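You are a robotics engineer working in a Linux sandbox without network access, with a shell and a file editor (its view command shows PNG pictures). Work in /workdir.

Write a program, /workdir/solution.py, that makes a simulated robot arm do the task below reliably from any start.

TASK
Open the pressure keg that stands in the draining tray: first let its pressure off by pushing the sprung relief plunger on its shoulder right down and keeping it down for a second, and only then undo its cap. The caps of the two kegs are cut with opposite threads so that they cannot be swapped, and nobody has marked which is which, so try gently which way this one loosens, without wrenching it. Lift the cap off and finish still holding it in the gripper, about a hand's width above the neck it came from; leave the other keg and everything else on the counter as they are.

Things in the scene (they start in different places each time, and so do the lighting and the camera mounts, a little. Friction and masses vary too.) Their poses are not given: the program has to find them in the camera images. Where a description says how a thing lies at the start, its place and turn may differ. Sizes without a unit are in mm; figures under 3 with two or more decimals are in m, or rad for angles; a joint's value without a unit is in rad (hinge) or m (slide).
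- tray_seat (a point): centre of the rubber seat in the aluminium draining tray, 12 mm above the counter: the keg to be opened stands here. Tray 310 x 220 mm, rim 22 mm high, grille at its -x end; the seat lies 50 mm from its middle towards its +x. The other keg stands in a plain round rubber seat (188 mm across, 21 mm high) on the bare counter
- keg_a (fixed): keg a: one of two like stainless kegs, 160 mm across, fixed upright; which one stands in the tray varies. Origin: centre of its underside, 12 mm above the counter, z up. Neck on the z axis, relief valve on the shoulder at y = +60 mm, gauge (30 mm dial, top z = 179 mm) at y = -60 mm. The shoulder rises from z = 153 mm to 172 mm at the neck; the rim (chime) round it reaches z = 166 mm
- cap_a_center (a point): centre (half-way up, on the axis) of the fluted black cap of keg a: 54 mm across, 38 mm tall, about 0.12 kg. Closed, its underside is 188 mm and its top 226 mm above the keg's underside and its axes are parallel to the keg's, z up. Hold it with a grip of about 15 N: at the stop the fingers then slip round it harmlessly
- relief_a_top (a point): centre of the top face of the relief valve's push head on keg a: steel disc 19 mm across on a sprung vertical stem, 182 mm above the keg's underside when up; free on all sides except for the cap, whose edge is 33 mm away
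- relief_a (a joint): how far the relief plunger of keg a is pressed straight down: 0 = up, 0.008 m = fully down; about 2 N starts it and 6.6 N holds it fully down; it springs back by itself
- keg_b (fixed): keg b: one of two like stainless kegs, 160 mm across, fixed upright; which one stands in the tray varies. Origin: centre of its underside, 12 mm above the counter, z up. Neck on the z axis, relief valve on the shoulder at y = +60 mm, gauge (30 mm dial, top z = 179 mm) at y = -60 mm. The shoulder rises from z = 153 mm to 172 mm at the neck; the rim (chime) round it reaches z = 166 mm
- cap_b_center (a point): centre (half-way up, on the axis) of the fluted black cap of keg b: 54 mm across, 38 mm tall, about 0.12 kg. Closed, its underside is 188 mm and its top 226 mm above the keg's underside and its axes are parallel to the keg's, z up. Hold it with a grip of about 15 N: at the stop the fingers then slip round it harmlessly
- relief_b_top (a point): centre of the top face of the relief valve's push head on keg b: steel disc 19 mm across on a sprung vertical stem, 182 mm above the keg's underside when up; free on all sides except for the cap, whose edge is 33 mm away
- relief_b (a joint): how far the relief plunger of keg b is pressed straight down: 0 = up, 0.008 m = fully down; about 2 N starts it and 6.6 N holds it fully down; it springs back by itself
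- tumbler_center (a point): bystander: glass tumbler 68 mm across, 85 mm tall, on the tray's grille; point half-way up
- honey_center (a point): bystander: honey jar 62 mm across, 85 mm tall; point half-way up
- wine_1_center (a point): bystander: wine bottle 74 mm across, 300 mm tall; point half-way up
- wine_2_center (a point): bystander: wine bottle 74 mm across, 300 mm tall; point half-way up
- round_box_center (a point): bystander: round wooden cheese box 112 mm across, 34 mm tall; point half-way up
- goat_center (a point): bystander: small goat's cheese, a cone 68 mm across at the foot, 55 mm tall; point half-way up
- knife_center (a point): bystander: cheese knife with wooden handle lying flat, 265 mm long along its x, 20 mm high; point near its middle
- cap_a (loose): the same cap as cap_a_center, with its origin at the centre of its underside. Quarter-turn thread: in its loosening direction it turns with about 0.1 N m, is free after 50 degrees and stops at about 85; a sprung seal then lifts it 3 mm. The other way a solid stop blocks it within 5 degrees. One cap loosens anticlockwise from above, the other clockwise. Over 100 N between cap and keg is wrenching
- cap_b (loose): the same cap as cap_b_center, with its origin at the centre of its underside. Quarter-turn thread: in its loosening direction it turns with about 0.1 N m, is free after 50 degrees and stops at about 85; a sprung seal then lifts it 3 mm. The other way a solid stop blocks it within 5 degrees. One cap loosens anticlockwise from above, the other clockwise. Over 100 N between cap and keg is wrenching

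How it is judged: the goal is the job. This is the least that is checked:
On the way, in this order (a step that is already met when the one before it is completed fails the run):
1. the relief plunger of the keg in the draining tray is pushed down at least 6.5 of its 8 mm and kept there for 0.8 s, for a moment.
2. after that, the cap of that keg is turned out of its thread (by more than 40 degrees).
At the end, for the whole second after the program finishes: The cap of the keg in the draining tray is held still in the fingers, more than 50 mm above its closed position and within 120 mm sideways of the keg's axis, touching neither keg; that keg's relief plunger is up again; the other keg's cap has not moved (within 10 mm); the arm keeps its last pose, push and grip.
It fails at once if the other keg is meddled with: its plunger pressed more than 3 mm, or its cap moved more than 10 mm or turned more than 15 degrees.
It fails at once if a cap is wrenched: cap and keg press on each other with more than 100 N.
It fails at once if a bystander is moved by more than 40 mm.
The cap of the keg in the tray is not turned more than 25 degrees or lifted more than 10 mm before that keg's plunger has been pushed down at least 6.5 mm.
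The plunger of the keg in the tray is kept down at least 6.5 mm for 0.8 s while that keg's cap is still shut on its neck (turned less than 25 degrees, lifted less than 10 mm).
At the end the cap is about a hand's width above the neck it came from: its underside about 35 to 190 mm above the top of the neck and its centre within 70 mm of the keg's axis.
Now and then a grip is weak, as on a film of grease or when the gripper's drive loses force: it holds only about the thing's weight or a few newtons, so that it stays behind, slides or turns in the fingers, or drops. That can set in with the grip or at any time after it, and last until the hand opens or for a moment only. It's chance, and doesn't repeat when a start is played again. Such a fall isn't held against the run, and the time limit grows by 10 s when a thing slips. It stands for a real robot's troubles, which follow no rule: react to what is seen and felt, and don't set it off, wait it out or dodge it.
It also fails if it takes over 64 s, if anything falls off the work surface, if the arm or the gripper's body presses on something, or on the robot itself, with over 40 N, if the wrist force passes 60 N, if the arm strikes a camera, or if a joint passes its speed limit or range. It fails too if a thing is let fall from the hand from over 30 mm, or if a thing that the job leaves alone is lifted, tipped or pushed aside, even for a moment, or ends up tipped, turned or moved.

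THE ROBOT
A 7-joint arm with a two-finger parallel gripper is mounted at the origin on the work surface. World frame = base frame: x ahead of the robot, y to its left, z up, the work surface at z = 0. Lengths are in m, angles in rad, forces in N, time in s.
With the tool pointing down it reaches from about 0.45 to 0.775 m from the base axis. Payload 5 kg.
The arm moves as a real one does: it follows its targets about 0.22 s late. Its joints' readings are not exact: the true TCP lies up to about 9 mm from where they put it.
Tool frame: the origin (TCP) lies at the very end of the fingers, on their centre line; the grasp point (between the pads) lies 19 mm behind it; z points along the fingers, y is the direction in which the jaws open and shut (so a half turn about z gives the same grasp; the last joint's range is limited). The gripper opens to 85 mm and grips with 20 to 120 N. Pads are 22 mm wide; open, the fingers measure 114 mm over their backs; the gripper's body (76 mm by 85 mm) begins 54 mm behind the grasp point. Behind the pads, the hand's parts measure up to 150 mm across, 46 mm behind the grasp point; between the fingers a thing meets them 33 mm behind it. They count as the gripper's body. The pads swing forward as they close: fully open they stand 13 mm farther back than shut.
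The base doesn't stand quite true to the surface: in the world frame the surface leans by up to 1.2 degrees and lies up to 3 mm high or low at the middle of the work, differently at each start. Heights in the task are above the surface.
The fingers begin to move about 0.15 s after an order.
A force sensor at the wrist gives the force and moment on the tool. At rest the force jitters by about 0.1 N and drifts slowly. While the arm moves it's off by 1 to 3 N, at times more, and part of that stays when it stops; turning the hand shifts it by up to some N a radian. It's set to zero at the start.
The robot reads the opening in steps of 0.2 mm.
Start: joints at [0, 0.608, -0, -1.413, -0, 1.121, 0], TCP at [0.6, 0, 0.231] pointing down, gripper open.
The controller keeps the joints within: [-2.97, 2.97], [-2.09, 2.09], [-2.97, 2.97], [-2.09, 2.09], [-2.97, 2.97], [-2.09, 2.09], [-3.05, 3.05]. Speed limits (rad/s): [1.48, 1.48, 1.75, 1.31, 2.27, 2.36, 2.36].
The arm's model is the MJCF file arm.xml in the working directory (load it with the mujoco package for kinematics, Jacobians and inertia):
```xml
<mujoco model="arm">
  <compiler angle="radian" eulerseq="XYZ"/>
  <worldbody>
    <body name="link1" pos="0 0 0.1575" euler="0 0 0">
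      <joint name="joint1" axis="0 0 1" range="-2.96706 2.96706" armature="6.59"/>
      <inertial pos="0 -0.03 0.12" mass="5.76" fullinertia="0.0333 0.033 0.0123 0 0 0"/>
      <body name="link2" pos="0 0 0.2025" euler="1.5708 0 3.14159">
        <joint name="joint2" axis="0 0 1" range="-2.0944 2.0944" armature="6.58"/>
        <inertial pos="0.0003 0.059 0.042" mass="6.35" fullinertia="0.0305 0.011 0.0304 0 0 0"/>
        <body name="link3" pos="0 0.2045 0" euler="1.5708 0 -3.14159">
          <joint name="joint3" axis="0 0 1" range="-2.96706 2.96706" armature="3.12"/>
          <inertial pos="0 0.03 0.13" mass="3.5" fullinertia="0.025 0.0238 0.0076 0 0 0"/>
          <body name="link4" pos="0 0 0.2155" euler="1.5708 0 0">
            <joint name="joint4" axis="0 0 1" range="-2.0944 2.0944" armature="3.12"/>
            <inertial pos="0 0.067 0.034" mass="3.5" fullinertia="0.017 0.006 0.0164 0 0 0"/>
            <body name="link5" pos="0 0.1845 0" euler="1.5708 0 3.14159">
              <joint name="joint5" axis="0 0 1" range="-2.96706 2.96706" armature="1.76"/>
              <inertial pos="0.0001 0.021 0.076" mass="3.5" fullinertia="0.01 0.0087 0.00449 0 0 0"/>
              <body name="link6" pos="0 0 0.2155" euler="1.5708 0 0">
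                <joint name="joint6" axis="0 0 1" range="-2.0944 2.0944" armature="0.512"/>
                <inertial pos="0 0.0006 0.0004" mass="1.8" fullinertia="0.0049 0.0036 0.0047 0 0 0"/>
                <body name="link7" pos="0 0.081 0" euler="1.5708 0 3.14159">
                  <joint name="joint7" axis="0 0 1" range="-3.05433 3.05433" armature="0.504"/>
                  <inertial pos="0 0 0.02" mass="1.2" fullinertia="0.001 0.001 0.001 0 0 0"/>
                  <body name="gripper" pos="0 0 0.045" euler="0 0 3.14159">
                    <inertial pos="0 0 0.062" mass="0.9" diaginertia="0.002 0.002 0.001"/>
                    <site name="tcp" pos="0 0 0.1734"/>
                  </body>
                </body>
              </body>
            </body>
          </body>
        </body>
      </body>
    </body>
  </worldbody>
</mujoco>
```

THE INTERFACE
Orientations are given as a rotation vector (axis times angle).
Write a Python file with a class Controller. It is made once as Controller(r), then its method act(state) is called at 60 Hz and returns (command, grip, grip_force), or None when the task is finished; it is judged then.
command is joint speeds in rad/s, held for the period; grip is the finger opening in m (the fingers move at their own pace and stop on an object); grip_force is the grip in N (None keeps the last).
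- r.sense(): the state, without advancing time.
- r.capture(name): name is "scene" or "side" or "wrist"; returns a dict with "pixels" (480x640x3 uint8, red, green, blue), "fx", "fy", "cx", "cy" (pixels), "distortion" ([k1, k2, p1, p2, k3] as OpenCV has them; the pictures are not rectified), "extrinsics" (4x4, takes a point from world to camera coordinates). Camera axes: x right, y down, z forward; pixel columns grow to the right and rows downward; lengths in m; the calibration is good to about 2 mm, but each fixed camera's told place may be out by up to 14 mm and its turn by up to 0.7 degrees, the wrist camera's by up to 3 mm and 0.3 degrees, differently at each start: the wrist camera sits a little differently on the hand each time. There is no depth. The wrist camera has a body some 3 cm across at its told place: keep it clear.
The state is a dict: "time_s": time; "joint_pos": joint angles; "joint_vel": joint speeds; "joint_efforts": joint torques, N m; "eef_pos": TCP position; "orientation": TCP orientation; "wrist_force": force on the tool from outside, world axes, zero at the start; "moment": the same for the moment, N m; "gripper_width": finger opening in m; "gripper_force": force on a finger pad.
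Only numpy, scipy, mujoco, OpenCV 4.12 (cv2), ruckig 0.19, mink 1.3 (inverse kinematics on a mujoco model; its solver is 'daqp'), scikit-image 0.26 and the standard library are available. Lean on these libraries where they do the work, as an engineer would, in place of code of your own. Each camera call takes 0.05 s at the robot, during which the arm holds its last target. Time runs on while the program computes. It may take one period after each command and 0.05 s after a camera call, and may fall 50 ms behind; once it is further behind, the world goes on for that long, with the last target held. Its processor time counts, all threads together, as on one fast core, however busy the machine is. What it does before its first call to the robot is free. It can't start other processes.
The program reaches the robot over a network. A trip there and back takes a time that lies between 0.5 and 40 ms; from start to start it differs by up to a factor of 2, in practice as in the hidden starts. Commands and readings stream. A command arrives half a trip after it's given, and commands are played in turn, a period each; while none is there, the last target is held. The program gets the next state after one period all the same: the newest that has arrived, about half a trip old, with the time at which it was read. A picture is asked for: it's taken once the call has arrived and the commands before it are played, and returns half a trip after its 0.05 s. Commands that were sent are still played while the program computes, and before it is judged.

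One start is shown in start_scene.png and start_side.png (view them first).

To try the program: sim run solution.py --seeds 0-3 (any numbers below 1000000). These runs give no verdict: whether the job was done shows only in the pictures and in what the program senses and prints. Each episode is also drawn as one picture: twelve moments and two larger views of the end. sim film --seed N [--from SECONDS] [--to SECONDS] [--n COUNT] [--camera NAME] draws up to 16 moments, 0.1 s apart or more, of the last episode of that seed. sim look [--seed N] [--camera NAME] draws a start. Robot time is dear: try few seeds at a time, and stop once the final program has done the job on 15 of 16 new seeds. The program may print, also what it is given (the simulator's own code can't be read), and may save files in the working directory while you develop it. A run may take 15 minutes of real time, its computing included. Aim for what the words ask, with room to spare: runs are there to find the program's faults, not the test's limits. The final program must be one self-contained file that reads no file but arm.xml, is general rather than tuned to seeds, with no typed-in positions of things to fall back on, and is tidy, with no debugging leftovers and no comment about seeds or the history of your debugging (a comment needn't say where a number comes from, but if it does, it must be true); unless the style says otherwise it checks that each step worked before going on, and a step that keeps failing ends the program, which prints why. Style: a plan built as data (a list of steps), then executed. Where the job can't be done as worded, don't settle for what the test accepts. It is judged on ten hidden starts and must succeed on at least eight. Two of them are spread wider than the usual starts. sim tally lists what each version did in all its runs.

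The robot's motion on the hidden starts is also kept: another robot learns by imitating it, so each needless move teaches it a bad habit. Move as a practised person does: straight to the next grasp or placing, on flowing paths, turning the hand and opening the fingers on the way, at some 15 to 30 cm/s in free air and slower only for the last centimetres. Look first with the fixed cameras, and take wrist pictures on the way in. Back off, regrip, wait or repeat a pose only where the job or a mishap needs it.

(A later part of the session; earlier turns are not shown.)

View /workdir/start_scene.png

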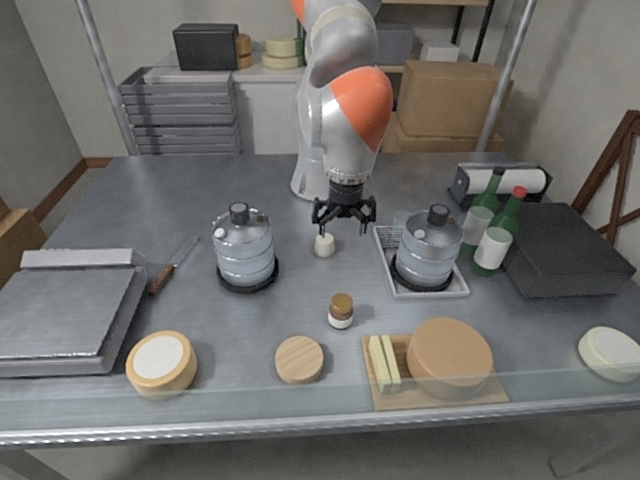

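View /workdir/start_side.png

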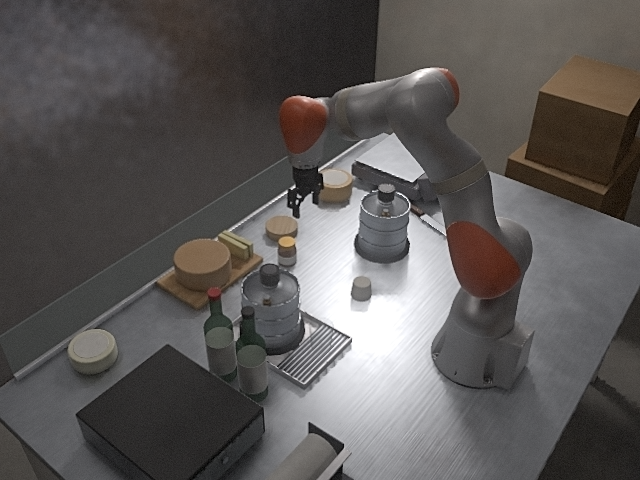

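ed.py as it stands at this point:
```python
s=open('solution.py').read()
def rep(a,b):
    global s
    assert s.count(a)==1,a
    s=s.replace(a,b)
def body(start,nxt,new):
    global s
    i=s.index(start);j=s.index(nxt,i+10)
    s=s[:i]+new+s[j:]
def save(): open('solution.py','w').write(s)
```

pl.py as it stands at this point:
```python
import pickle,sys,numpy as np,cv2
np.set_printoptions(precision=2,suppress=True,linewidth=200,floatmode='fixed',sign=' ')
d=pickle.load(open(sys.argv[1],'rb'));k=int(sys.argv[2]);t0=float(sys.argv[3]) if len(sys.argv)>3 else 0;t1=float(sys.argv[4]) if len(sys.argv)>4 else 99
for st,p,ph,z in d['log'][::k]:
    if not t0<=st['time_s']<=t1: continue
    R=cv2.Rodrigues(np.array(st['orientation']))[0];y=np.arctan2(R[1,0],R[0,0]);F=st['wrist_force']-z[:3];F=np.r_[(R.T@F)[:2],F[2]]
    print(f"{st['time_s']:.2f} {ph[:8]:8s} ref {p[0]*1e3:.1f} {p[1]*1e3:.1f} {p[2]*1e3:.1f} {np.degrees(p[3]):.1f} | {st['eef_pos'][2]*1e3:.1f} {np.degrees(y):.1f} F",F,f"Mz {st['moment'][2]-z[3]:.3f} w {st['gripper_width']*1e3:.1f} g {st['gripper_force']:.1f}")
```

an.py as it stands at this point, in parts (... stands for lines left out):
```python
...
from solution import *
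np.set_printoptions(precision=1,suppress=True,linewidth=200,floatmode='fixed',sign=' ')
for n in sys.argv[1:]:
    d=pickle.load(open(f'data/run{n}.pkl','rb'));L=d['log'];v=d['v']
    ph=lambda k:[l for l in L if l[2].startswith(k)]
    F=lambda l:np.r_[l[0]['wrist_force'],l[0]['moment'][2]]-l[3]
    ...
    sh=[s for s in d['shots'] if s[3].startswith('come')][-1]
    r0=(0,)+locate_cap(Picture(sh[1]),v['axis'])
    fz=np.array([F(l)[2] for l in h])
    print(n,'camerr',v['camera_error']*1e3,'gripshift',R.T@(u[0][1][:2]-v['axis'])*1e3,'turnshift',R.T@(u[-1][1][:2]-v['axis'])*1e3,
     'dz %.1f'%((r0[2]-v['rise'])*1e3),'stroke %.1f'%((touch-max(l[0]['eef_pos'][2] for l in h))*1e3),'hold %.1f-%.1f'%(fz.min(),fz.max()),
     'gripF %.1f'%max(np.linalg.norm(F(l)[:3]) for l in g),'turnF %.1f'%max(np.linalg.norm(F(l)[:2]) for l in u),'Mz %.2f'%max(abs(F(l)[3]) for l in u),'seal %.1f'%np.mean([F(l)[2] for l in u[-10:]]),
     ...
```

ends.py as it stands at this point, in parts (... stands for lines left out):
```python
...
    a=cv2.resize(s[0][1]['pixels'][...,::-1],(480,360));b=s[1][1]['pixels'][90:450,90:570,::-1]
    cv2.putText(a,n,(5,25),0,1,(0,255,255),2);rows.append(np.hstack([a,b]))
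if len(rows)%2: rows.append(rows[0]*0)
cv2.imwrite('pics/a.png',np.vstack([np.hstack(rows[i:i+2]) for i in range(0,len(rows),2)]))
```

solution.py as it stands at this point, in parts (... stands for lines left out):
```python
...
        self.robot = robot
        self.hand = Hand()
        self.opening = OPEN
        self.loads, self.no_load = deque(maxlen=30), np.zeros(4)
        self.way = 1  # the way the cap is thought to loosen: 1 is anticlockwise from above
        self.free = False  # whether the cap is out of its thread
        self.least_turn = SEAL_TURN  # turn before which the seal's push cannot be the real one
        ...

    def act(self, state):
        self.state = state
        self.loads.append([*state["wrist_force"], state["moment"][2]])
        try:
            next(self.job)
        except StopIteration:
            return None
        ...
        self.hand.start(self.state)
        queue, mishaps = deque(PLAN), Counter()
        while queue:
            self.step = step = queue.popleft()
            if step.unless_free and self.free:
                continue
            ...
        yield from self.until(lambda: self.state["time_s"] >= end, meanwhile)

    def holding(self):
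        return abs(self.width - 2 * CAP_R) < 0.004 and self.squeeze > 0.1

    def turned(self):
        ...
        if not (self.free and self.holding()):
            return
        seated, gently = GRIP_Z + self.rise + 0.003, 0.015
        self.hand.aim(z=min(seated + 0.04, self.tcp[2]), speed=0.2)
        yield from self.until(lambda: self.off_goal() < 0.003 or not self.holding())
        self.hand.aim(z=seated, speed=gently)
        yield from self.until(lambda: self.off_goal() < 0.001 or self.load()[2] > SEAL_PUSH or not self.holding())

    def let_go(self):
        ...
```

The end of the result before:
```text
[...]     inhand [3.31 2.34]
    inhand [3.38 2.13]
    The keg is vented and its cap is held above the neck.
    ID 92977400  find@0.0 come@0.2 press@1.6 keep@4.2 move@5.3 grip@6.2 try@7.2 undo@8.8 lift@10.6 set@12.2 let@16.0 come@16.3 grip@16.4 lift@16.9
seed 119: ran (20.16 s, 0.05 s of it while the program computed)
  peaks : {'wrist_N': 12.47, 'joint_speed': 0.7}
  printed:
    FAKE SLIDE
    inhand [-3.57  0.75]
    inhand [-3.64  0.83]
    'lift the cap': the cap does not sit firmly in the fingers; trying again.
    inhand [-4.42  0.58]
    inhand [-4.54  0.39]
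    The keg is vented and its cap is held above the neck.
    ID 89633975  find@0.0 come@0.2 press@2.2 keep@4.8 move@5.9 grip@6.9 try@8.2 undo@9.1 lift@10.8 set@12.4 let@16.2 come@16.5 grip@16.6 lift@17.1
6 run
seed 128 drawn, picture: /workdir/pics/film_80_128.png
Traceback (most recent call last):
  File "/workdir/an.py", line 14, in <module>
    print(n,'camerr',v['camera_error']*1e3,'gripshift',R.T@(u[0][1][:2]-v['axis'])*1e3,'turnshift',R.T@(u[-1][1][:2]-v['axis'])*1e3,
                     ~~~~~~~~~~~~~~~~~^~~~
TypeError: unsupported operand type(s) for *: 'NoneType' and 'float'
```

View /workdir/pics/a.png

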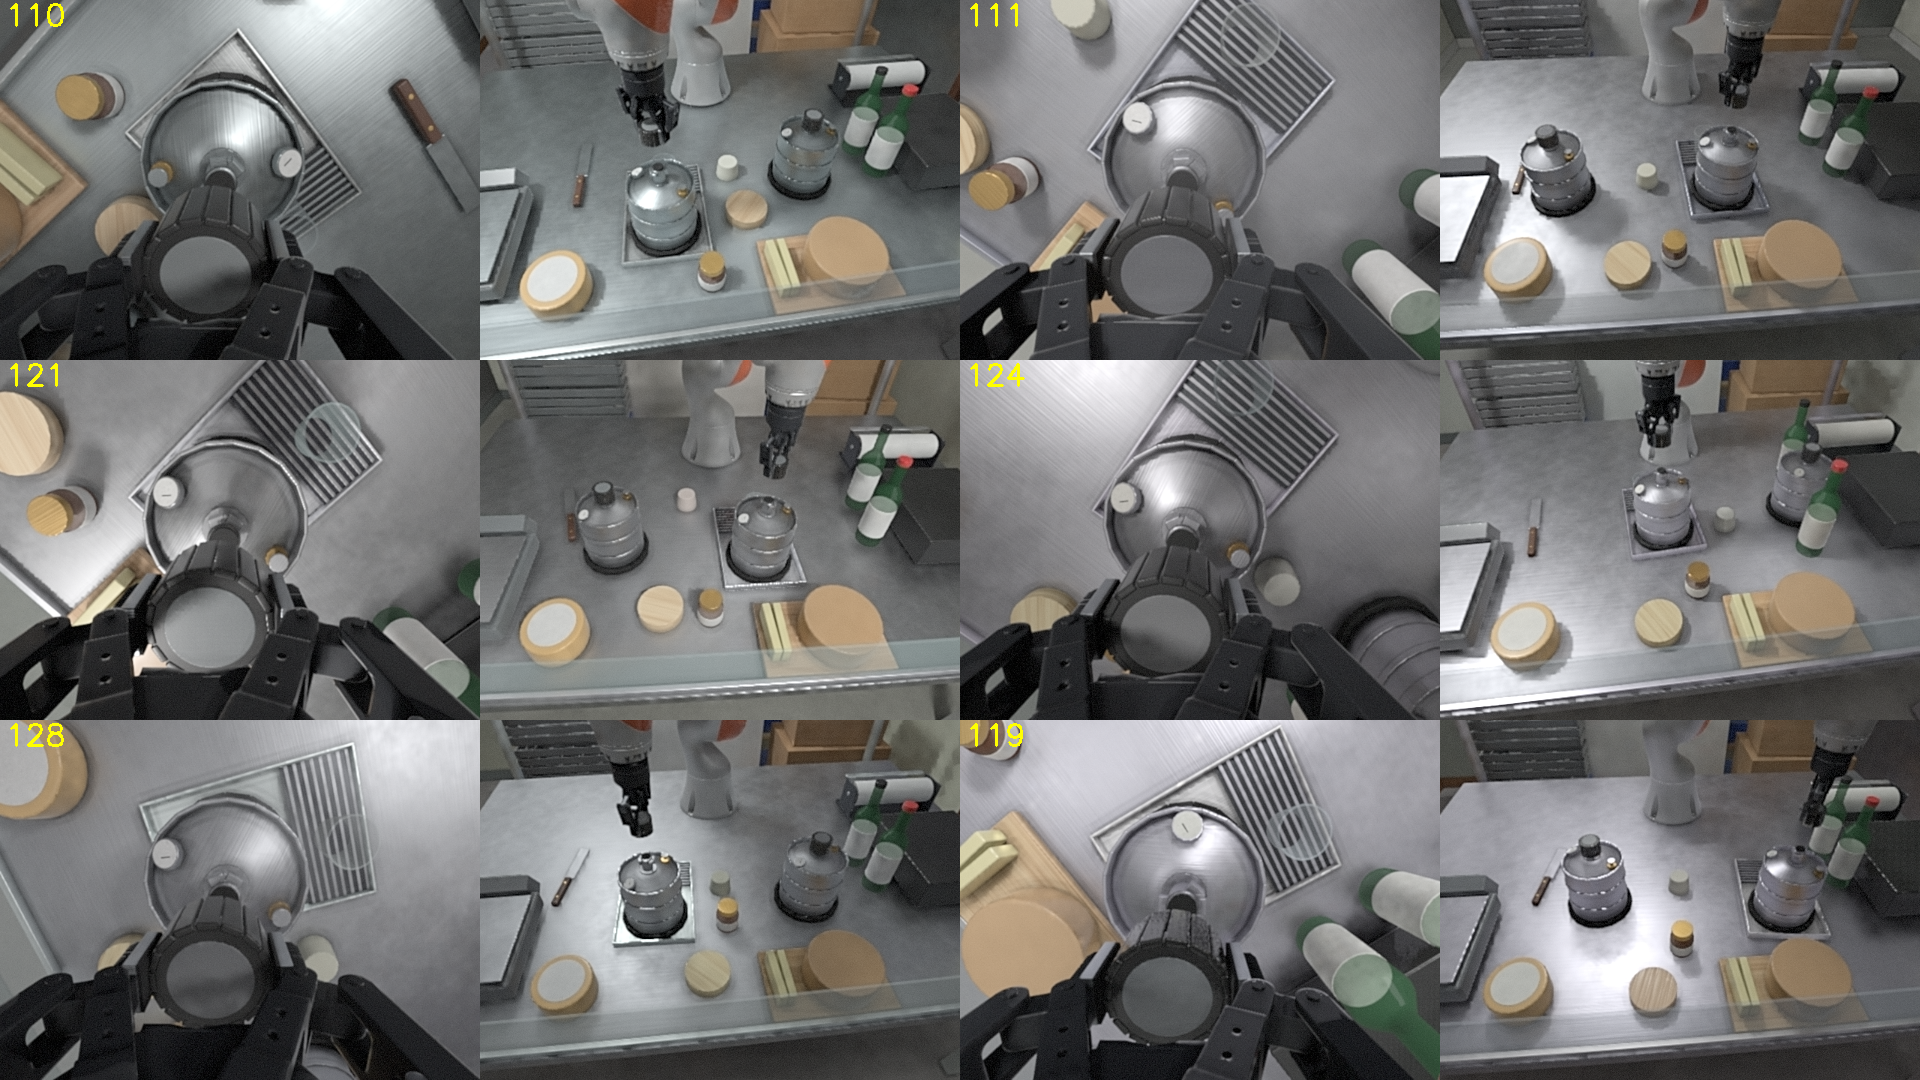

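```bash
cd /workdir; python - <<'E'
import ed
from ed import rep,body
rep('self.step = step = ','step = ')
rep('''        self.loads, self.no_load = deque(maxlen=30), np.zeros(4)
''','''        self.loads, self.no_load = deque(maxlen=10), np.zeros(4)
        self.squeezes = deque(maxlen=8)
''')
rep('''state["moment"][2]])
''','''state["moment"][2]])
        self.squeezes.append(self.squeeze)
''')
rep('and self.squeeze > 0.1','and max(self.squeezes) > 0.1')
rep('seated + 0.04','seated + 0.03')
rep('or self.load()[2] > SEAL_PUSH or not','or self.load(4)[2] > SEAL_PUSH or not')
ed.save()
w=open('logwrap.txt').read()
w=w.replace("    def fault(s,out)","    @property\n    def step(s):\n        f=s.job.gi_frame\n        return f.f_locals['step'] if f else s.last\n    def fault(s,out)")
open('logwrap.txt','w').write(w)
a=open('an.py').read().replace("'camerr',v['camera_error']*1e3,","");open('an.py','w').write(a)
E
python an.py 110 111 121 124 128 119; python pl.py data/run121.pkl 6 7.1 10.4 | cut -c1-125
python - <<'E'
import pickle,numpy as np,cv2
im=np.full((900,1400,3),255,'u1')
for k,n in enumerate((110,119,124)):
    L=pickle.load(open(f'data/run{n}.pkl','rb'))['log'];t=np.array([l[0]['time_s'] for l in L]);P=np.array([l[0]['eef_pos'] for l in L]);ok=np.r_[True,np.diff(t)>1e-4]&(t<12.3)
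    t,P=t[ok],P[ok];v=np.linalg.norm(np.gradient(P,t,axis=0),axis=1);q=np.array([l[0]['joint_vel'][6] for l in L])[ok];w=np.array([l[0]['gripper_width'] for l in L])[ok]
    for y,c in((v/.35,(0,0,255)),((P[:,2]-.17)/.16,(255,0,0)),(abs(q)/2.4,(0,150,0)),(w/.2,(0,0,0))):
        cv2.polylines(im,[np.c_[t*110,290+300*k-280*y].astype('i4')],False,c,1)
cv2.imwrite('pics/a.png',im)
E
cat solution.py
```

View /workdir/pics/a.png

```text
110 gripshift [-0.0 -0.1] turnshift [-0.3 -0.6] dz -19.0 stroke 8.0 hold 9.3-12.2 gripF 15.3 turnF 4.1 Mz 0.16 seal 4.6 way 1 endw 54.0 g 24 ming 21 q7 96
111 gripshift [-0.0  0.0] turnshift [-0.2  0.1] dz 5.6 stroke 8.2 hold 9.4-13.3 gripF 13.5 turnF 2.6 Mz 0.57 seal 6.1 way -1 endw 54.0 g 24 ming 20 q7 149
121 gripshift [-0.0 -0.0] turnshift [-0.0  0.1] dz 0.4 stroke 8.1 hold 9.2-13.1 gripF 16.2 turnF 2.2 Mz 0.56 seal 5.1 way -1 endw 54.0 g 24 ming 17 q7 141
124 gripshift [-0.1  0.2] turnshift [-0.2  0.4] dz -0.8 stroke 7.9 hold 10.0-15.2 gripF 24.8 turnF 3.2 Mz 0.55 seal 5.1 way -1 endw 54.0 g 24 ming 20 q7 129
128 gripshift [-0.1 -0.0] turnshift [-0.1 -0.1] dz 2.9 stroke 8.1 hold 9.6-13.6 gripF 14.5 turnF 2.5 Mz 0.55 seal 4.4 way -1 endw 53.6 g 27 ming 4 q7 87
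119 gripshift [-0.0 -0.0] turnshift [-0.4 -0.2] dz -9.3 stroke 8.0 hold 9.3-12.4 gripF 14.4 turnF 4.7 Mz 0.29 seal 5.1 way -1 endw 54.0 g 24 ming 21 q7 150
7.12 grip the ref 583.7 89.8 209.0 -71.1 | 209.0 -71.1 F [-0.13 -0.01  0.28] Mz 0.003 w 56.1 g 0.0
7.22 grip the ref 583.7 89.8 209.1 -71.1 | 209.2 -71.1 F [-1.02 -0.81  3.98] Mz 0.001 w 54.0 g 20.5
7.32 try whic ref 583.7 89.8 209.1 -70.9 | 209.2 -71.1 F [-1.13 -0.91  3.40] Mz -0.017 w 54.0 g 20.5
7.42 try whic ref 583.7 89.8 209.1 -70.5 | 209.2 -71.0 F [-1.04 -0.72  2.49] Mz -0.037 w 54.0 g 20.5
7.52 try whic ref 583.7 89.9 209.1 -70.1 | 209.2 -70.8 F [-1.16 -0.90  2.37] Mz -0.097 w 54.0 g 20.6
7.62 try whic ref 583.7 89.9 209.1 -69.7 | 209.2 -70.5 F [-1.08 -0.86  2.02] Mz -0.069 w 54.0 g 20.7
7.72 try whic ref 583.7 89.9 209.2 -69.3 | 209.3 -70.2 F [-1.24 -0.66  1.93] Mz -0.074 w 54.0 g 20.7
7.82 try whic ref 583.7 89.9 209.2 -68.9 | 209.3 -69.8 F [-1.55 -1.22  1.47] Mz -0.080 w 54.0 g 20.8
7.92 try whic ref 583.7 89.9 209.2 -68.5 | 209.3 -69.4 F [-1.51 -1.14  1.68] Mz -0.076 w 54.0 g 20.8
8.02 try whic ref 583.8 89.9 209.2 -68.1 | 209.3 -69.0 F [-1.15 -1.06  1.12] Mz -0.083 w 54.0 g 20.8
8.12 try whic ref 583.8 90.0 209.2 -67.7 | 209.3 -68.6 F [-0.87 -0.59  1.21] Mz -0.087 w 54.0 g 20.9
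8.22 try whic ref 583.8 90.0 209.2 -67.3 | 209.3 -68.2 F [-0.94 -0.86  1.11] Mz -0.078 w 54.0 g 20.9
8.32 try whic ref 583.8 90.0 209.2 -66.9 | 209.3 -67.8 F [-1.00 -0.45  0.62] Mz -0.084 w 54.0 g 20.9
8.42 try whic ref 583.8 90.0 209.2 -66.5 | 209.3 -67.4 F [-0.99 -0.54  0.75] Mz -0.067 w 54.0 g 20.9
8.52 try whic ref 583.8 90.0 209.2 -66.1 | 209.3 -67.0 F [-0.53 -0.79  0.68] Mz -0.091 w 54.0 g 20.9
8.62 try whic ref 583.8 90.0 209.2 -65.7 | 209.3 -66.6 F [-0.61 -0.35  0.85] Mz -0.083 w 54.0 g 20.9
8.72 let go o ref 583.8 90.0 209.2 -65.3 | 209.3 -66.2 F [ 0.34 -0.95  0.12] Mz 0.007 w 54.3 g 9.9
8.82 let go o ref 583.8 90.0 209.2 -65.6 | 209.3 -65.8 F [-0.17 -1.11 -0.03] Mz -0.002 w 54.3 g 7.6
8.92 let go o ref 583.8 90.0 209.3 -66.2 | 209.2 -65.6 F [-0.16 -0.01  0.10] Mz 0.001 w 60.2 g 0.0
9.02 let go o ref 583.8 90.0 209.3 -66.2 | 209.2 -65.8 F [ 0.13 -0.25 -0.03] Mz 0.005 w 74.1 g 0.0
9.17 grip the ref 583.7 89.8 209.0 -66.2 | 209.3 -66.1 F [ 0.04  0.19  0.20] Mz -0.000 w 84.9 g 0.0
9.27 grip the ref 583.7 89.8 209.0 -66.2 | 209.2 -66.2 F [-0.22 -0.07 -0.28] Mz -0.001 w 83.6 g 0.0
9.37 grip the ref 583.7 89.8 209.0 -66.2 | 209.1 -66.2 F [ 0.12 -0.22  0.11] Mz -0.003 w 70.5 g 0.0
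9.47 grip the ref 583.7 89.8 209.0 -66.2 | 209.1 -66.2 F [-0.13  0.07 -0.12] Mz -0.006 w 56.1 g 0.0
9.57 grip the ref 583.7 89.8 209.1 -66.2 | 209.2 -66.2 F [-0.34  0.02  4.03] Mz 0.006 w 54.0 g 20.7
9.67 try whic ref 583.7 89.8 209.1 -66.0 | 209.2 -66.2 F [-0.44 -0.14  3.50] Mz -0.002 w 54.0 g 20.7
9.77 try whic ref 583.7 89.8 209.1 -65.6 | 209.2 -66.2 F [-0.52 -0.01  3.01] Mz -0.016 w 54.0 g 20.7
9.87 try whic ref 583.7 89.8 209.1 -65.2 | 209.3 -66.0 F [-0.57 -0.03  2.84] Mz -0.060 w 54.0 g 20.6
9.97 try whic ref 583.7 89.8 209.1 -64.8 | 209.3 -65.6 F [-0.49 -0.32  2.07] Mz -0.060 w 54.0 g 20.6
10.07 try whic ref 583.7 89.8 209.2 -64.4 | 209.2 -65.3 F [-0.18 -0.12  1.88] Mz -0.128 w 54.0 g 20.7
10.17 undo the ref 583.7 89.8 209.2 -64.0 | 209.2 -64.9 F [-0.57 -0.61  1.83] Mz -0.282 w 54.0 g 20.7
10.27 undo the ref 583.7 89.8 209.2 -64.5 | 209.3 -64.5 F [-0.41 -0.48  1.28] Mz -0.484 w 54.0 g 20.8
10.37 undo the ref 583.7 89.8 209.2 -68.0 | 209.3 -64.4 F [-0.44 -0.47  1.17] Mz -0.509 w 54.0 g 20.8
"""Vent the keg that stands in the draining tray, then undo its cap and lift it off.

The fixed cameras tell which keg is in the tray and where its relief valve points; the wrist
camera places the valve and the cap exactly; the wrist's force sensor guides pressing and turning.
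PLAN, at the end of the file, lists the steps and what is done when one of them goes wrong.
"""
from collections import Counter, deque
from dataclasses import dataclass

import cv2
import mink
import mujoco
import numpy as np
import ruckig
from scipy import ndimage

cv2.setNumThreads(1)

DT = 1 / 60
JOINT_SPEED = np.array([1.48, 1.48, 1.75, 1.31, 2.27, 2.36, 2.36])
OPEN, SHUT = 0.085, 0.0
GRIP_FORCE, WEAK_GRIP = 20.0, 10.0
PAD_HALF_WIDTH = 0.011

# The keg; heights are above the counter.
SEAT_R, SEAT_Z = 0.094, 0.021
RIB_R, RIB_Z = 0.081, (0.062, 0.128)
CHIME_R, CHIME_Z = 0.079, 0.178
CAP_R, CAP_TOP_Z = 0.027, 0.238
CAP_RING = (0.019, 0.0266)  # inner and mean outer radius of the black ring on the cap's top
VALVE_OFFSET, VALVE_BODY_Z = 0.060, 0.176
PLUNGER_R, PLUNGER_Z, PLUNGER_STROKE = 0.0095, 0.194, 0.008
BEARINGS = np.radians(np.arange(0, 360, 2))  # at which the valve is looked for

# Heights of the TCP above the counter.
HOVER_Z, GRIP_Z, LIFT_Z = 0.295, 0.202, 0.312

PRESS_FORCE = 11.0  # keeps the plunger on its bottom stop
STOP_TORQUE = 0.25  # more than a loosening cap resists with
SEAL_PUSH = 3.0  # upward force that shows the cap is leaving its thread
THREAD_PULL = 8.0  # downward force that shows it has not left it
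SLIP_RIPPLE = 5.0  # change in the pads' force as they ride over the cap's flutes
COMPLIANCE = 1.1e-4  # m/s by which the hand gives way per newton
PROBE_TURN = np.radians(6)  # a cap turned the wrong way meets its stop within this
SEAL_TURN = np.radians(42)  # the seal's push is first felt at about this turn, or later
FREE_TURN = np.radians(20)  # from feeling it until the cap is well out of its thread
FULL_TURN = np.radians(86)
GRIP_TWIST = np.radians(87)  # the last joint grips within this, to have a full turn left either way
PRESS_SKEW = np.radians(20)  # shut fingers clear the cap with the jaws this far off its tangent


class Mishap(Exception):
    """A step has not worked; the message says why."""


def heading(angle):
    return np.stack([np.cos(angle), np.sin(angle)], -1)


def wrap(angle):
    return (angle + np.pi) % (2 * np.pi) - np.pi


def azimuth(vector):
    return np.arctan2(vector[1], vector[0])


def tool_frame(state):
    frame = np.eye(4)
    frame[:3, :3] = cv2.Rodrigues(np.array(state["orientation"], float))[0]
    frame[:3, 3] = state["eef_pos"]
    return frame


# ---------------------------------------------------------------------------------------- seeing

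class Picture:
    """A camera picture that can be resampled on level planes of the world."""

    def __init__(self, shot):
        self.rgb = shot["pixels"]
        self.view = np.array(shot["extrinsics"], float)[:3]
        self.distortion = np.array(shot["distortion"], float)
        self.lens = np.array([[shot["fx"], 0, shot["cx"]], [0, shot["fy"], shot["cy"]], [0, 0, 1]])
        self.eye = -self.view[:, :3].T @ self.view[:, 3]
        self.grey = np.log(cv2.cvtColor(self.rgb, cv2.COLOR_RGB2GRAY).astype(np.float32) + 12)

    def plan(self, image, corner, shape, step, z):
        """The image seen from above on the plane at height z; rows run along x, columns along y."""
        grid = np.array([[0, step, corner[0]], [step, 0, corner[1]], [0, 0, z], [0, 0, 1]])
        maps = cv2.initUndistortRectifyMap(self.lens, self.distortion, np.linalg.inv(self.view @ grid),
                                           np.eye(3), shape[::-1], cv2.CV_32FC1)
        return cv2.remap(image, *maps, cv2.INTER_LINEAR, borderMode=cv2.BORDER_REPLICATE)

    def patch(self, image, centre, half, step, z):
        return self.plan(image, centre - half * step, (2 * half + 1,) * 2, step, z)


def edge_field(image, soft=0.03):
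    """Cosine and sine of twice the gradient's direction, fading out where the image is flat."""
    gx = cv2.Sobel(image, cv2.CV_32F, 0, 1, scale=1 / 8)
    gy = cv2.Sobel(image, cv2.CV_32F, 1, 0, scale=1 / 8)
    weight = 1 / (gx * gx + gy * gy + soft ** 2)
    return (gx * gx - gy * gy) * weight, 2 * gx * gy * weight


def circle_score(image, radius, width, facing=None):
    """How well the edges round each pixel follow a circle (only its half towards `facing`, if given)."""
    n = int(radius + 2 * width) + 1
    x, y = np.mgrid[-n:n + 1, -n:n + 1].astype(np.float32)
    angle = np.arctan2(y, x)
    ring = np.exp(-0.5 * ((np.hypot(x, y) - radius) / width) ** 2)
    if facing is not None:
        ring *= np.cos(angle - facing) > -0.1
    ring /= ring.sum()
    return sum(cv2.filter2D(edges, -1, ring * wave, borderType=cv2.BORDER_CONSTANT)
               for edges, wave in zip(edge_field(image), (np.cos(2 * angle), np.sin(2 * angle))))


def find_kegs(pictures):
    """The kegs within reach, each as a list of (picture, where that picture shows it)."""
    corner, shape, step = np.array([0.25, -0.6]), (210, 400), 0.003
    circles = [(SEAT_R, SEAT_Z, True, 0.25), (RIB_R, RIB_Z[0], True, 0.125), (RIB_R, RIB_Z[1], True, 0.125),
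               (CHIME_R, CHIME_Z, False, 0.25), (0.023, CAP_TOP_Z, False, 0.25)]
    scores = []
    for picture in pictures:
        towards = picture.eye[:2] - (corner + step * np.array(shape) / 2)
        facing = np.arctan2(towards[1], towards[0])
        scores.append(sum(weight * circle_score(picture.plan(picture.grey, corner, shape, step, z),
                                                radius / step, 1.1, facing if near_half else None)
                          for radius, z, near_half, weight in circles))
    slack = 16  # cells by which a camera's calibration may displace a keg
    disc = cv2.getStructuringElement(cv2.MORPH_ELLIPSE, (2 * slack - 1,) * 2)
    agreed = np.mean([cv2.dilate(score, disc) for score in scores], 0)
    kegs = []
    for _ in range(2):
        cell = cv2.minMaxLoc(agreed)[3]
        near = cv2.circle(np.zeros(shape, np.uint8), cell, slack, 1, -1)
        peaks = [cv2.minMaxLoc(score, near) for score in scores]
        views = [(picture, corner + step * np.array([row, col]))
                 for picture, (_, best, _, (col, row)) in zip(pictures, peaks) if best > 0.28]
        if views:
            kegs.append(views)
        cv2.circle(agreed, cell, int(2 * SEAT_R / step) - slack, -1, -1)
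    return kegs


def tray_score(picture, seat):
    """For each turn of the tray about a seat, how well its rim and grille match the picture."""
    half, step = 130, 0.002
    cos2, sin2 = (cv2.GaussianBlur(edges, (0, 0), 2)
                  for edges in edge_field(picture.patch(picture.grey, seat, half, step, 0.02)))
    sides = [(x, y, -1) for x in np.linspace(-0.2, 0.1, 30) for y in (-0.107, 0.107)]
    ends = [(x, y, 1) for x in (-0.202, 0.102) for y in np.linspace(-0.1, 0.1, 20)]
    grille = [(x, y, 1) for x in np.linspace(-0.19, -0.12, 5) for y in np.linspace(-0.09, 0.09, 8)]
    x, y, across = np.array(sides + ends + grille).T
    turn = np.radians(np.arange(0, 360, 3))[:, None]
    row = np.rint(half + (x * np.cos(turn) - y * np.sin(turn)) / step).astype(int)
    col = np.rint(half + (x * np.sin(turn) + y * np.cos(turn)) / step).astype(int)
    return np.mean(across * (cos2[row, col] * np.cos(2 * turn) + sin2[row, col] * np.sin(2 * turn)), 1)


def valve_score(picture, axis):
    """For each of BEARINGS from the keg's axis, how much the valve's brass body stands out there."""
    half, step = 45, 0.002
    red, _, blue = cv2.split(picture.patch(picture.rgb, axis, half, step, VALVE_BODY_Z).astype(np.float32))
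    brass = cv2.GaussianBlur((red - blue) / (red + blue + 30), (0, 0), 2.5)
    here, left, right = (ndimage.map_coordinates(brass, half + VALVE_OFFSET / step * heading(BEARINGS + aside).T)
                         for aside in (0, 0.45, -0.45))
    return here - np.maximum(left, right)


def survey(pictures):
    """Axis and valve bearing of the keg in the tray, roughly, from the fixed cameras."""
    kegs = find_kegs(pictures)
    trays = [np.mean([tray_score(*view) for view in views], 0).max() for views in kegs]
    if not kegs or max(trays) < 0.17:
        raise Mishap("no keg standing in a tray is seen")
    views = kegs[int(np.argmax(trays))]
    valve = sum(valve_score(*view) for view in views)
    if valve.max() < 0.06:
        raise Mishap("the keg's relief valve is not seen")
    return np.mean([axis for _, axis in views], 0), BEARINGS[valve.argmax()]


def find_disc(picture, guess, reach, z, radii, step):
    """Centre and score of the concentric circles at height z that lie within `reach` of a guess."""
    half = int((reach + max(radii)) / step) + 5
    image = picture.patch(picture.grey, guess, half, step, z)
    score = np.mean([circle_score(image, radius / step, 1.2) for radius in radii], 0)
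    near = cv2.circle(np.zeros(score.shape, np.uint8), (half, half), int(reach / step), 1, -1)
    _, best, _, (col, row) = cv2.minMaxLoc(score, near)
    peak = np.maximum(score[row - 2:row + 3, col - 2:col + 3] - 0.7 * best, 1e-9)
    return guess + step * (np.array([row, col]) - 2 + ndimage.center_of_mass(peak) - half), best


def find_cap(picture, guess, reach, z):
    centre, score = find_disc(picture, guess, reach, z, CAP_RING, 0.001)
    if score < 0.33:
        raise Mishap("the wrist camera does not see the cap on the keg's neck")
    return centre


def cap_rise(picture, centre, z):
    """How far above z the cap's top is, going by the apparent size of its ring."""
    half, step = 80, 0.0005
    polar = cv2.warpPolar(picture.patch(picture.grey, centre, half, step, z), (half, 120), (half, half), half,
                          cv2.INTER_LINEAR)
    slope = ndimage.gaussian_filter1d(polar.mean(0), 1.0, order=1)
    scales = np.arange(0.88, 1.12, 0.002)
    inner, outer = (ndimage.map_coordinates(slope, [scales * radius / step]) for radius in CAP_RING)
    return (picture.eye[2] - z) * (1 - 1 / scales[np.argmax(outer - inner)])


def locate_cap(picture, guess):
    """The cap's axis and how much higher than nominal the keg stands, from a wrist picture."""
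    seen = find_cap(picture, guess, 0.055, CAP_TOP_Z)
    rise = cap_rise(picture, seen, CAP_TOP_Z)
    return seen + (picture.eye[:2] - seen) * rise / (picture.eye[2] - CAP_TOP_Z), rise


def locate_plunger(picture, guess, axis, rise):
    centre, score = find_disc(picture, guess, 0.022, PLUNGER_Z + rise, (PLUNGER_R,), 0.0005)
    if score < 0.35 or abs(np.linalg.norm(centre - axis) - VALVE_OFFSET) > 0.005:
        raise Mishap("the wrist camera does not see the plunger beside the cap")
    return centre


def cap_in_hand(shot, mount):
    """Where the top of the held cap appears in the tool frame; sliding down the pads shifts it."""
< truncated lines 270-332 >
...ion.No

    @property
    def arriving(self):
        """True in the last period of a move."""
        return self.next.trajectory.duration - self.next.time < DT

    def shift(self, offset):
        """Displace the whole move, present pose and goal alike."""
        self.move.current_position = list(self.pose + [*offset, 0])
        self.move.target_position = list(self.goal + [*offset, 0])

    def step(self):
        self.planner.update(self.move, self.next)
        self.next.pass_to_input(self.move)
        *position, yaw = self.pose
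        down = mink.SO3.from_rpy_radians(np.pi, 0, yaw)
        self.reach.set_target(mink.SE3.from_rotation_and_translation(down, np.array(position)))
        speeds = mink.solve_ik(self.joints, [self.reach, self.elbow_up], DT, "daqp", damping=1e-5, limits=self.limits)
        self.joints.integrate_inplace(speeds, DT)
        return speeds


def yaw_within(wanted, place, twist):
    """The yaw nearest to `wanted` at which the last joint stays within `twist`, the hand being at `place`."""
    straight = azimuth(place)
    return straight + np.clip(wrap(wanted - straight), -twist, twist)


# ---------------------------------------------------------------------------------------- the job

class Controller:
    """Runs PLAN. Each step is a generator that yields once per control period."""

    def __init__(self, robot):
        self.robot = robot
        self.hand = Hand()
        self.opening = OPEN
        self.loads, self.no_load = deque(maxlen=10), np.zeros(4)
        self.squeezes = deque(maxlen=8)
        self.way = 1  # the way the cap is thought to loosen: 1 is anticlockwise from above
        self.free = False  # whether the cap is out of its thread
        self.least_turn = SEAL_TURN  # turn before which the seal's push cannot be the real one
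        self.job = self.execute()

    def act(self, state):
        self.state = state
        self.loads.append([*state["wrist_force"], state["moment"][2]])
        self.squeezes.append(self.squeeze)
        try:
            next(self.job)
        except StopIteration:
            return None
        return self.hand.step(), self.opening, GRIP_FORCE

    def execute(self):
        self.hand.start(self.state)
        queue, mishaps = deque(PLAN), Counter()
        while queue:
            step = queue.popleft()
            if step.unless_free and self.free:
                continue
            try:
                yield from step.action(self)
            except Mishap as mishap:
                mishaps[step.name] += 1
                if mishaps[step.name] >= step.tries:
                    print(f"Giving up on '{step.name}': {mishap}.")
                    return
                print(f"'{step.name}': {mishap}; trying again.")
                queue.extendleft(reversed([*step.recovery, step]))
        print("The keg is vented and its cap is held above the neck.")

    # Sensing and waiting.

    @property
    def tcp(self):
        return np.array(self.state["eef_pos"])

    @property
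    def yaw(self):
        target = self.hand.pose[3]
        return target + wrap(azimuth(tool_frame(self.state)[:, 0]) - target)

    @property
    def width(self):
        return self.state["gripper_width"]

    @property
    def squeeze(self):
        return self.state["gripper_force"]

    def load(self, periods=2):
        """Force (x, y, z) and moment about the vertical on the hand, averaged over the last periods."""
        return np.mean(list(self.loads)[-periods:], 0) - self.no_load

    def tare(self, before=0):
        """Take the readings of a tenth of a second, ending `before` periods ago, as no load."""
        self.no_load = np.mean(list(self.loads)[::-1][before:before + 6], 0)

    def off_goal(self):
        return np.linalg.norm(self.tcp - self.hand.goal[:3])

    def give_way(self, wanted=(0, 0, 0), axes=(1, 1, 1)):
        self.hand.shift(np.clip(COMPLIANCE * (self.load()[:3] - wanted), -0.005, 0.005) * axes * DT)

    def until(self, done, meanwhile=None, timeout=6.0):
        deadline = self.state["time_s"] + timeout
        while not done():
            if self.state["time_s"] > deadline:
                raise Mishap("the hand did not get where it was sent")
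            if meanwhile:
                meanwhile()
            yield

    def arrive(self):
        yield
        yield from self.until(lambda: self.hand.arriving)

    def during(self, seconds, meanwhile=None):
        end = self.state["time_s"] + seconds
        yield from self.until(lambda: self.state["time_s"] >= end, meanwhile)

    def holding(self):
        return abs(self.width - 2 * CAP_R) < 0.004 and max(self.squeezes) > 0.1

    def turned(self):
        return self.way * (self.yaw - self.grip_yaw)

    def blocked(self):
        return -self.way * self.load()[3] > STOP_TORQUE

    def follow_cap(self):
        """While turning, stay on the cap's axis and watch the grip."""
        if abs(self.squeeze - self.grip_squeeze) > SLIP_RIPPLE:
            raise Mishap("the fingers are slipping on the cap")
        self.give_way(axes=(1, 1, 0.5))

    # The steps.

    def find_keg(self):
        self.axis, self.bearing = survey([Picture(self.robot.capture(name)) for name in ("scene", "side")])
        self.mount = np.array(self.robot.capture("wrist")["extrinsics"]) @ tool_frame(self.state)
        self.plunger, self.rise = self.axis + VALVE_OFFSET * heading(self.bearing), 0.0
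        yield

    def approach_plunger(self):
        """Arc over the caps, shutting the fingers and turning the camera towards the keg's axis."""
        inward = yaw_within(self.bearing + np.pi, self.plunger, np.pi)
        yaw = np.clip(yaw_within(inward, self.plunger, GRIP_TWIST), inward - PRESS_SKEW, inward + PRESS_SKEW)
        self.opening = SHUT
        self.hand.aim(z=HOVER_Z)
        yield from self.until(lambda: self.hand.pose[2] > CAP_TOP_Z + 0.005)
        self.hand.aim(self.plunger, HOVER_Z, yaw)
        yield from self.until(lambda: np.linalg.norm(self.hand.pose - self.hand.goal) < 0.02)
        self.hand.aim(z=HOVER_Z - 0.035, together=False)
        yield from self.until(lambda: np.linalg.norm(self.tcp[:2] - self.plunger) < 0.012
                              and self.tcp[2] > HOVER_Z - 0.036)
        picture = Picture(self.robot.capture("wrist"))
        self.axis, self.rise = locate_cap(picture, self.axis)
        self.plunger = self.axis + VALVE_OFFSET * heading(self.bearing)  # a better place to look from, if need be
        self.plunger = locate_plunger(picture, self.plunger, self.axis, self.rise)
        self.bearing = azimuth(self.plunger - self.axis)

    def press_plunger(self):
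        """Feel for the plunger's head, push it through its stroke and lean on the bottom stop."""
        top, feeling = PLUNGER_Z + self.rise, 0.016
        self.hand.aim(self.plunger, top + 0.010, sinking=feeling)
        yield from self.arrive()
        self.hand.aim(z=top - 0.011, speed=feeling, together=False)
        self.tare()
        yield from self.until(lambda: self.squeeze > 0.5 or self.load()[2] > PRESS_FORCE, timeout=2.0)
        self.tare(before=2)
        touched = self.tcp[2]
        self.hand.aim(z=touched - PLUNGER_STROKE, speed=feeling)
        yield from self.until(lambda: self.off_goal() < 0.0008 or self.load()[2] > PRESS_FORCE)
        yield from self.until(lambda: self.load()[2] > PRESS_FORCE - 2,
                              lambda: self.hand.shift([0, 0, -0.0012 * DT]), timeout=2.0)
        if touched - self.tcp[2] < 0.0065:
            raise Mishap("what the fingers met did not give way like the plunger")
        self.rise = self.tcp[2] + PLUNGER_STROKE - PLUNGER_Z

    def hold_plunger(self):
        """Keep the plunger down for a second, and use the wait for a close look at the cap."""
        def lean():
            if self.load(6)[2] < 6.0:
                raise Mishap("the plunger did not stay pressed")
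            self.give_way((0, 0, PRESS_FORCE), (0, 0, 1))

        yield from self.during(0.6, lean)
        shot = self.robot.capture("wrist")
        seen = find_cap(Picture(shot), self.axis, 0.012, CAP_TOP_Z + self.rise)
        self.axis = seen - tool_frame(self.state)[:2, :2] @ fingertip_error(shot, self.mount)
        yield from self.during(0.5, lean)

    def move_round_cap(self):
        """Let the plunger up, open the fingers and slide them in on either side of the cap."""
        self.hand.aim(z=GRIP_Z + self.rise)
        yield from self.until(lambda: self.tcp[2] > PLUNGER_Z + self.rise - 0.006)
        self.opening = OPEN
        yield from self.until(lambda: self.width > 0.02)
        self.hand.aim(self.axis, speed=0.18)
        yield from self.until(lambda: np.linalg.norm(self.hand.pose[:2] - self.axis) < 0.018)
        self.hand.aim(yaw=yaw_within(self.hand.goal[3], self.axis, GRIP_TWIST), speed=0.18, together=False)

    def grip_cap(self):
        """Shut the fingers on the cap and let the hand settle on its axis."""
        yield from self.until(lambda: self.off_goal() < 0.005 and abs(self.yaw - self.hand.goal[3]) < 0.1)
        self.opening = SHUT
        yield from self.until(lambda: self.width < 2 * CAP_R + 0.012)
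        self.tare()
        yield from self.during(0.2, self.give_way)
        yield from self.until(lambda: np.linalg.norm(self.load(4)[:3]) < 5.0, self.give_way)
        if not self.holding() or self.squeeze < WEAK_GRIP:
            raise Mishap("the fingers have no firm hold of the cap")
        self.grip_yaw, self.grip_squeeze = self.hand.goal[3], self.squeeze

    def try_way(self):
        """Creep through the turn in which the stop would be met, and change the way if it is."""
        self.hand.aim(yaw=self.grip_yaw + self.way * 2 * PROBE_TURN, spin=np.radians(4))
        yield from self.until(lambda: self.blocked() or self.turned() > PROBE_TURN, self.follow_cap)
        if self.blocked():
            self.way = -self.way

    def undo_cap(self):
        """Turn until the seal has been pushing the cap up for long enough to be sure it is free."""
        unpushed, self.least_turn = self.least_turn, 0.0
        while self.turned() < unpushed + FREE_TURN - np.radians(3):
            if self.load(6)[2] < SEAL_PUSH:
                unpushed = max(unpushed, self.turned())
            if self.blocked():
                self.way = -self.way
                raise Mishap("the cap has met a stop")
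            if unpushed + FREE_TURN > FULL_TURN:
                raise Mishap("the seal has not pushed the cap up")
            self.hand.aim(yaw=self.grip_yaw + self.way * (unpushed + FREE_TURN), spin=0.9)
            self.follow_cap()
            yield
        self.free = True

    def tug_cap(self):
        """Pull gently to learn whether the cap had already left its thread."""
        start = self.hand.pose[2]
        self.hand.aim(z=start + 0.005, speed=0.003)
        yield from self.until(lambda: self.load()[2] < -THREAD_PULL or self.tcp[2] > start + 0.003)
        self.free = self.load()[2] > -THREAD_PULL
        if not self.free:
            self.hand.aim(z=start, speed=0.02)
            yield from self.during(0.3)
            yield from self.until(lambda: abs(self.load(4)[2]) < SEAL_PUSH, self.give_way)
            self.grip_squeeze = self.squeeze

    def lift_cap(self):
        """Lift straight up, slowly until the cap is off the neck, and see that it then sits still."""
        def watch():
            if self.load()[2] < -THREAD_PULL:
                self.free = False
                raise Mishap("the cap is still caught in its thread")
            if not self.holding():
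                raise Mishap("the cap has slipped out of the fingers")

        self.hand.aim(z=LIFT_Z + self.rise, speed=0.07, together=False)
        yield from self.until(lambda: self.hand.pose[2] > GRIP_Z + self.rise + 0.02, watch)
        self.hand.aim(speed=0.2)
        yield from self.until(lambda: self.off_goal() < 0.004, watch)
        before = cap_in_hand(self.robot.capture("wrist"), self.mount)
        yield from self.during(0.25, watch)
        slid = np.linalg.norm(cap_in_hand(self.robot.capture("wrist"), self.mount) - before)
        yield from self.during(0.1, watch)
        if slid > 0.001 or self.squeeze < WEAK_GRIP:
            raise Mishap("the cap does not sit firmly in the fingers")

    def set_cap_down(self):
        """Put the cap back on its neck, if it is off it and still in the fingers."""
        if not (self.free and self.holding()):
            return
        seated, gently = GRIP_Z + self.rise + 0.003, 0.015
        self.hand.aim(z=min(seated + 0.03, self.tcp[2]), speed=0.2)
        yield from self.until(lambda: self.off_goal() < 0.003 or not self.holding())
        self.hand.aim(z=seated, speed=gently)
        yield from self.until(lambda: self.off_goal() < 0.001 or self.load(4)[2] > SEAL_PUSH or not self.holding())

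    def let_go(self):
        self.opening = OPEN
        self.hand.aim(z=self.tcp[2], yaw=self.yaw)
        yield from self.until(lambda: self.width > OPEN - 0.01)

    def return_to_cap(self):
        """See that the cap is on its neck and come round it, turning back only as far as the wrist needs."""
        find_cap(Picture(self.robot.capture("wrist")), self.axis, 0.008, CAP_TOP_Z + self.rise)
        yaw = self.hand.goal[3]
        self.hand.aim(self.axis, GRIP_Z + self.rise, yaw if self.free else yaw_within(yaw, self.axis, GRIP_TWIST),
                      speed=0.2)
        yield

    def let_cap_settle(self):
        yield from self.during(0.4)


@dataclass(frozen=True)
class Step:
    name: str
    action: callable
    recovery: tuple = ()  # steps to go through after a mishap, before this one is tried again
    tries: int = 3
    unless_free: bool = False  # needed only while the cap is in its thread


LET_GO = Step("let go of the cap", Controller.let_go)
SETTLE = Step("let the cap settle", Controller.let_cap_settle)
RETURN = Step("come round the cap again", Controller.return_to_cap, (SETTLE,))
SET_DOWN = Step("set the cap down", Controller.set_cap_down)
TUG = Step("tug at the cap", Controller.tug_cap, unless_free=True)

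FIND = Step("find the keg in the tray", Controller.find_keg)
APPROACH = Step("come over the plunger", Controller.approach_plunger)
PRESS = Step("press the plunger", Controller.press_plunger, (APPROACH,))
HOLD = Step("keep the plunger down", Controller.hold_plunger, (APPROACH, PRESS))
REACH = Step("move round the cap", Controller.move_round_cap)
GRIP = Step("grip the cap", Controller.grip_cap, (LET_GO, RETURN), tries=5)
REGRIP = (LET_GO, RETURN, GRIP)
TRY = Step("try which way the cap loosens", Controller.try_way, REGRIP, tries=5, unless_free=True)
UNDO = Step("undo the cap", Controller.undo_cap, (*REGRIP, TUG, TRY), tries=5, unless_free=True)
LIFT = Step("lift the cap", Controller.lift_cap, (SET_DOWN, *REGRIP, TUG, TRY, UNDO), tries=4)

PLAN = [FIND, APPROACH, PRESS, HOLD, REACH, GRIP, TRY, UNDO, LIFT]
```

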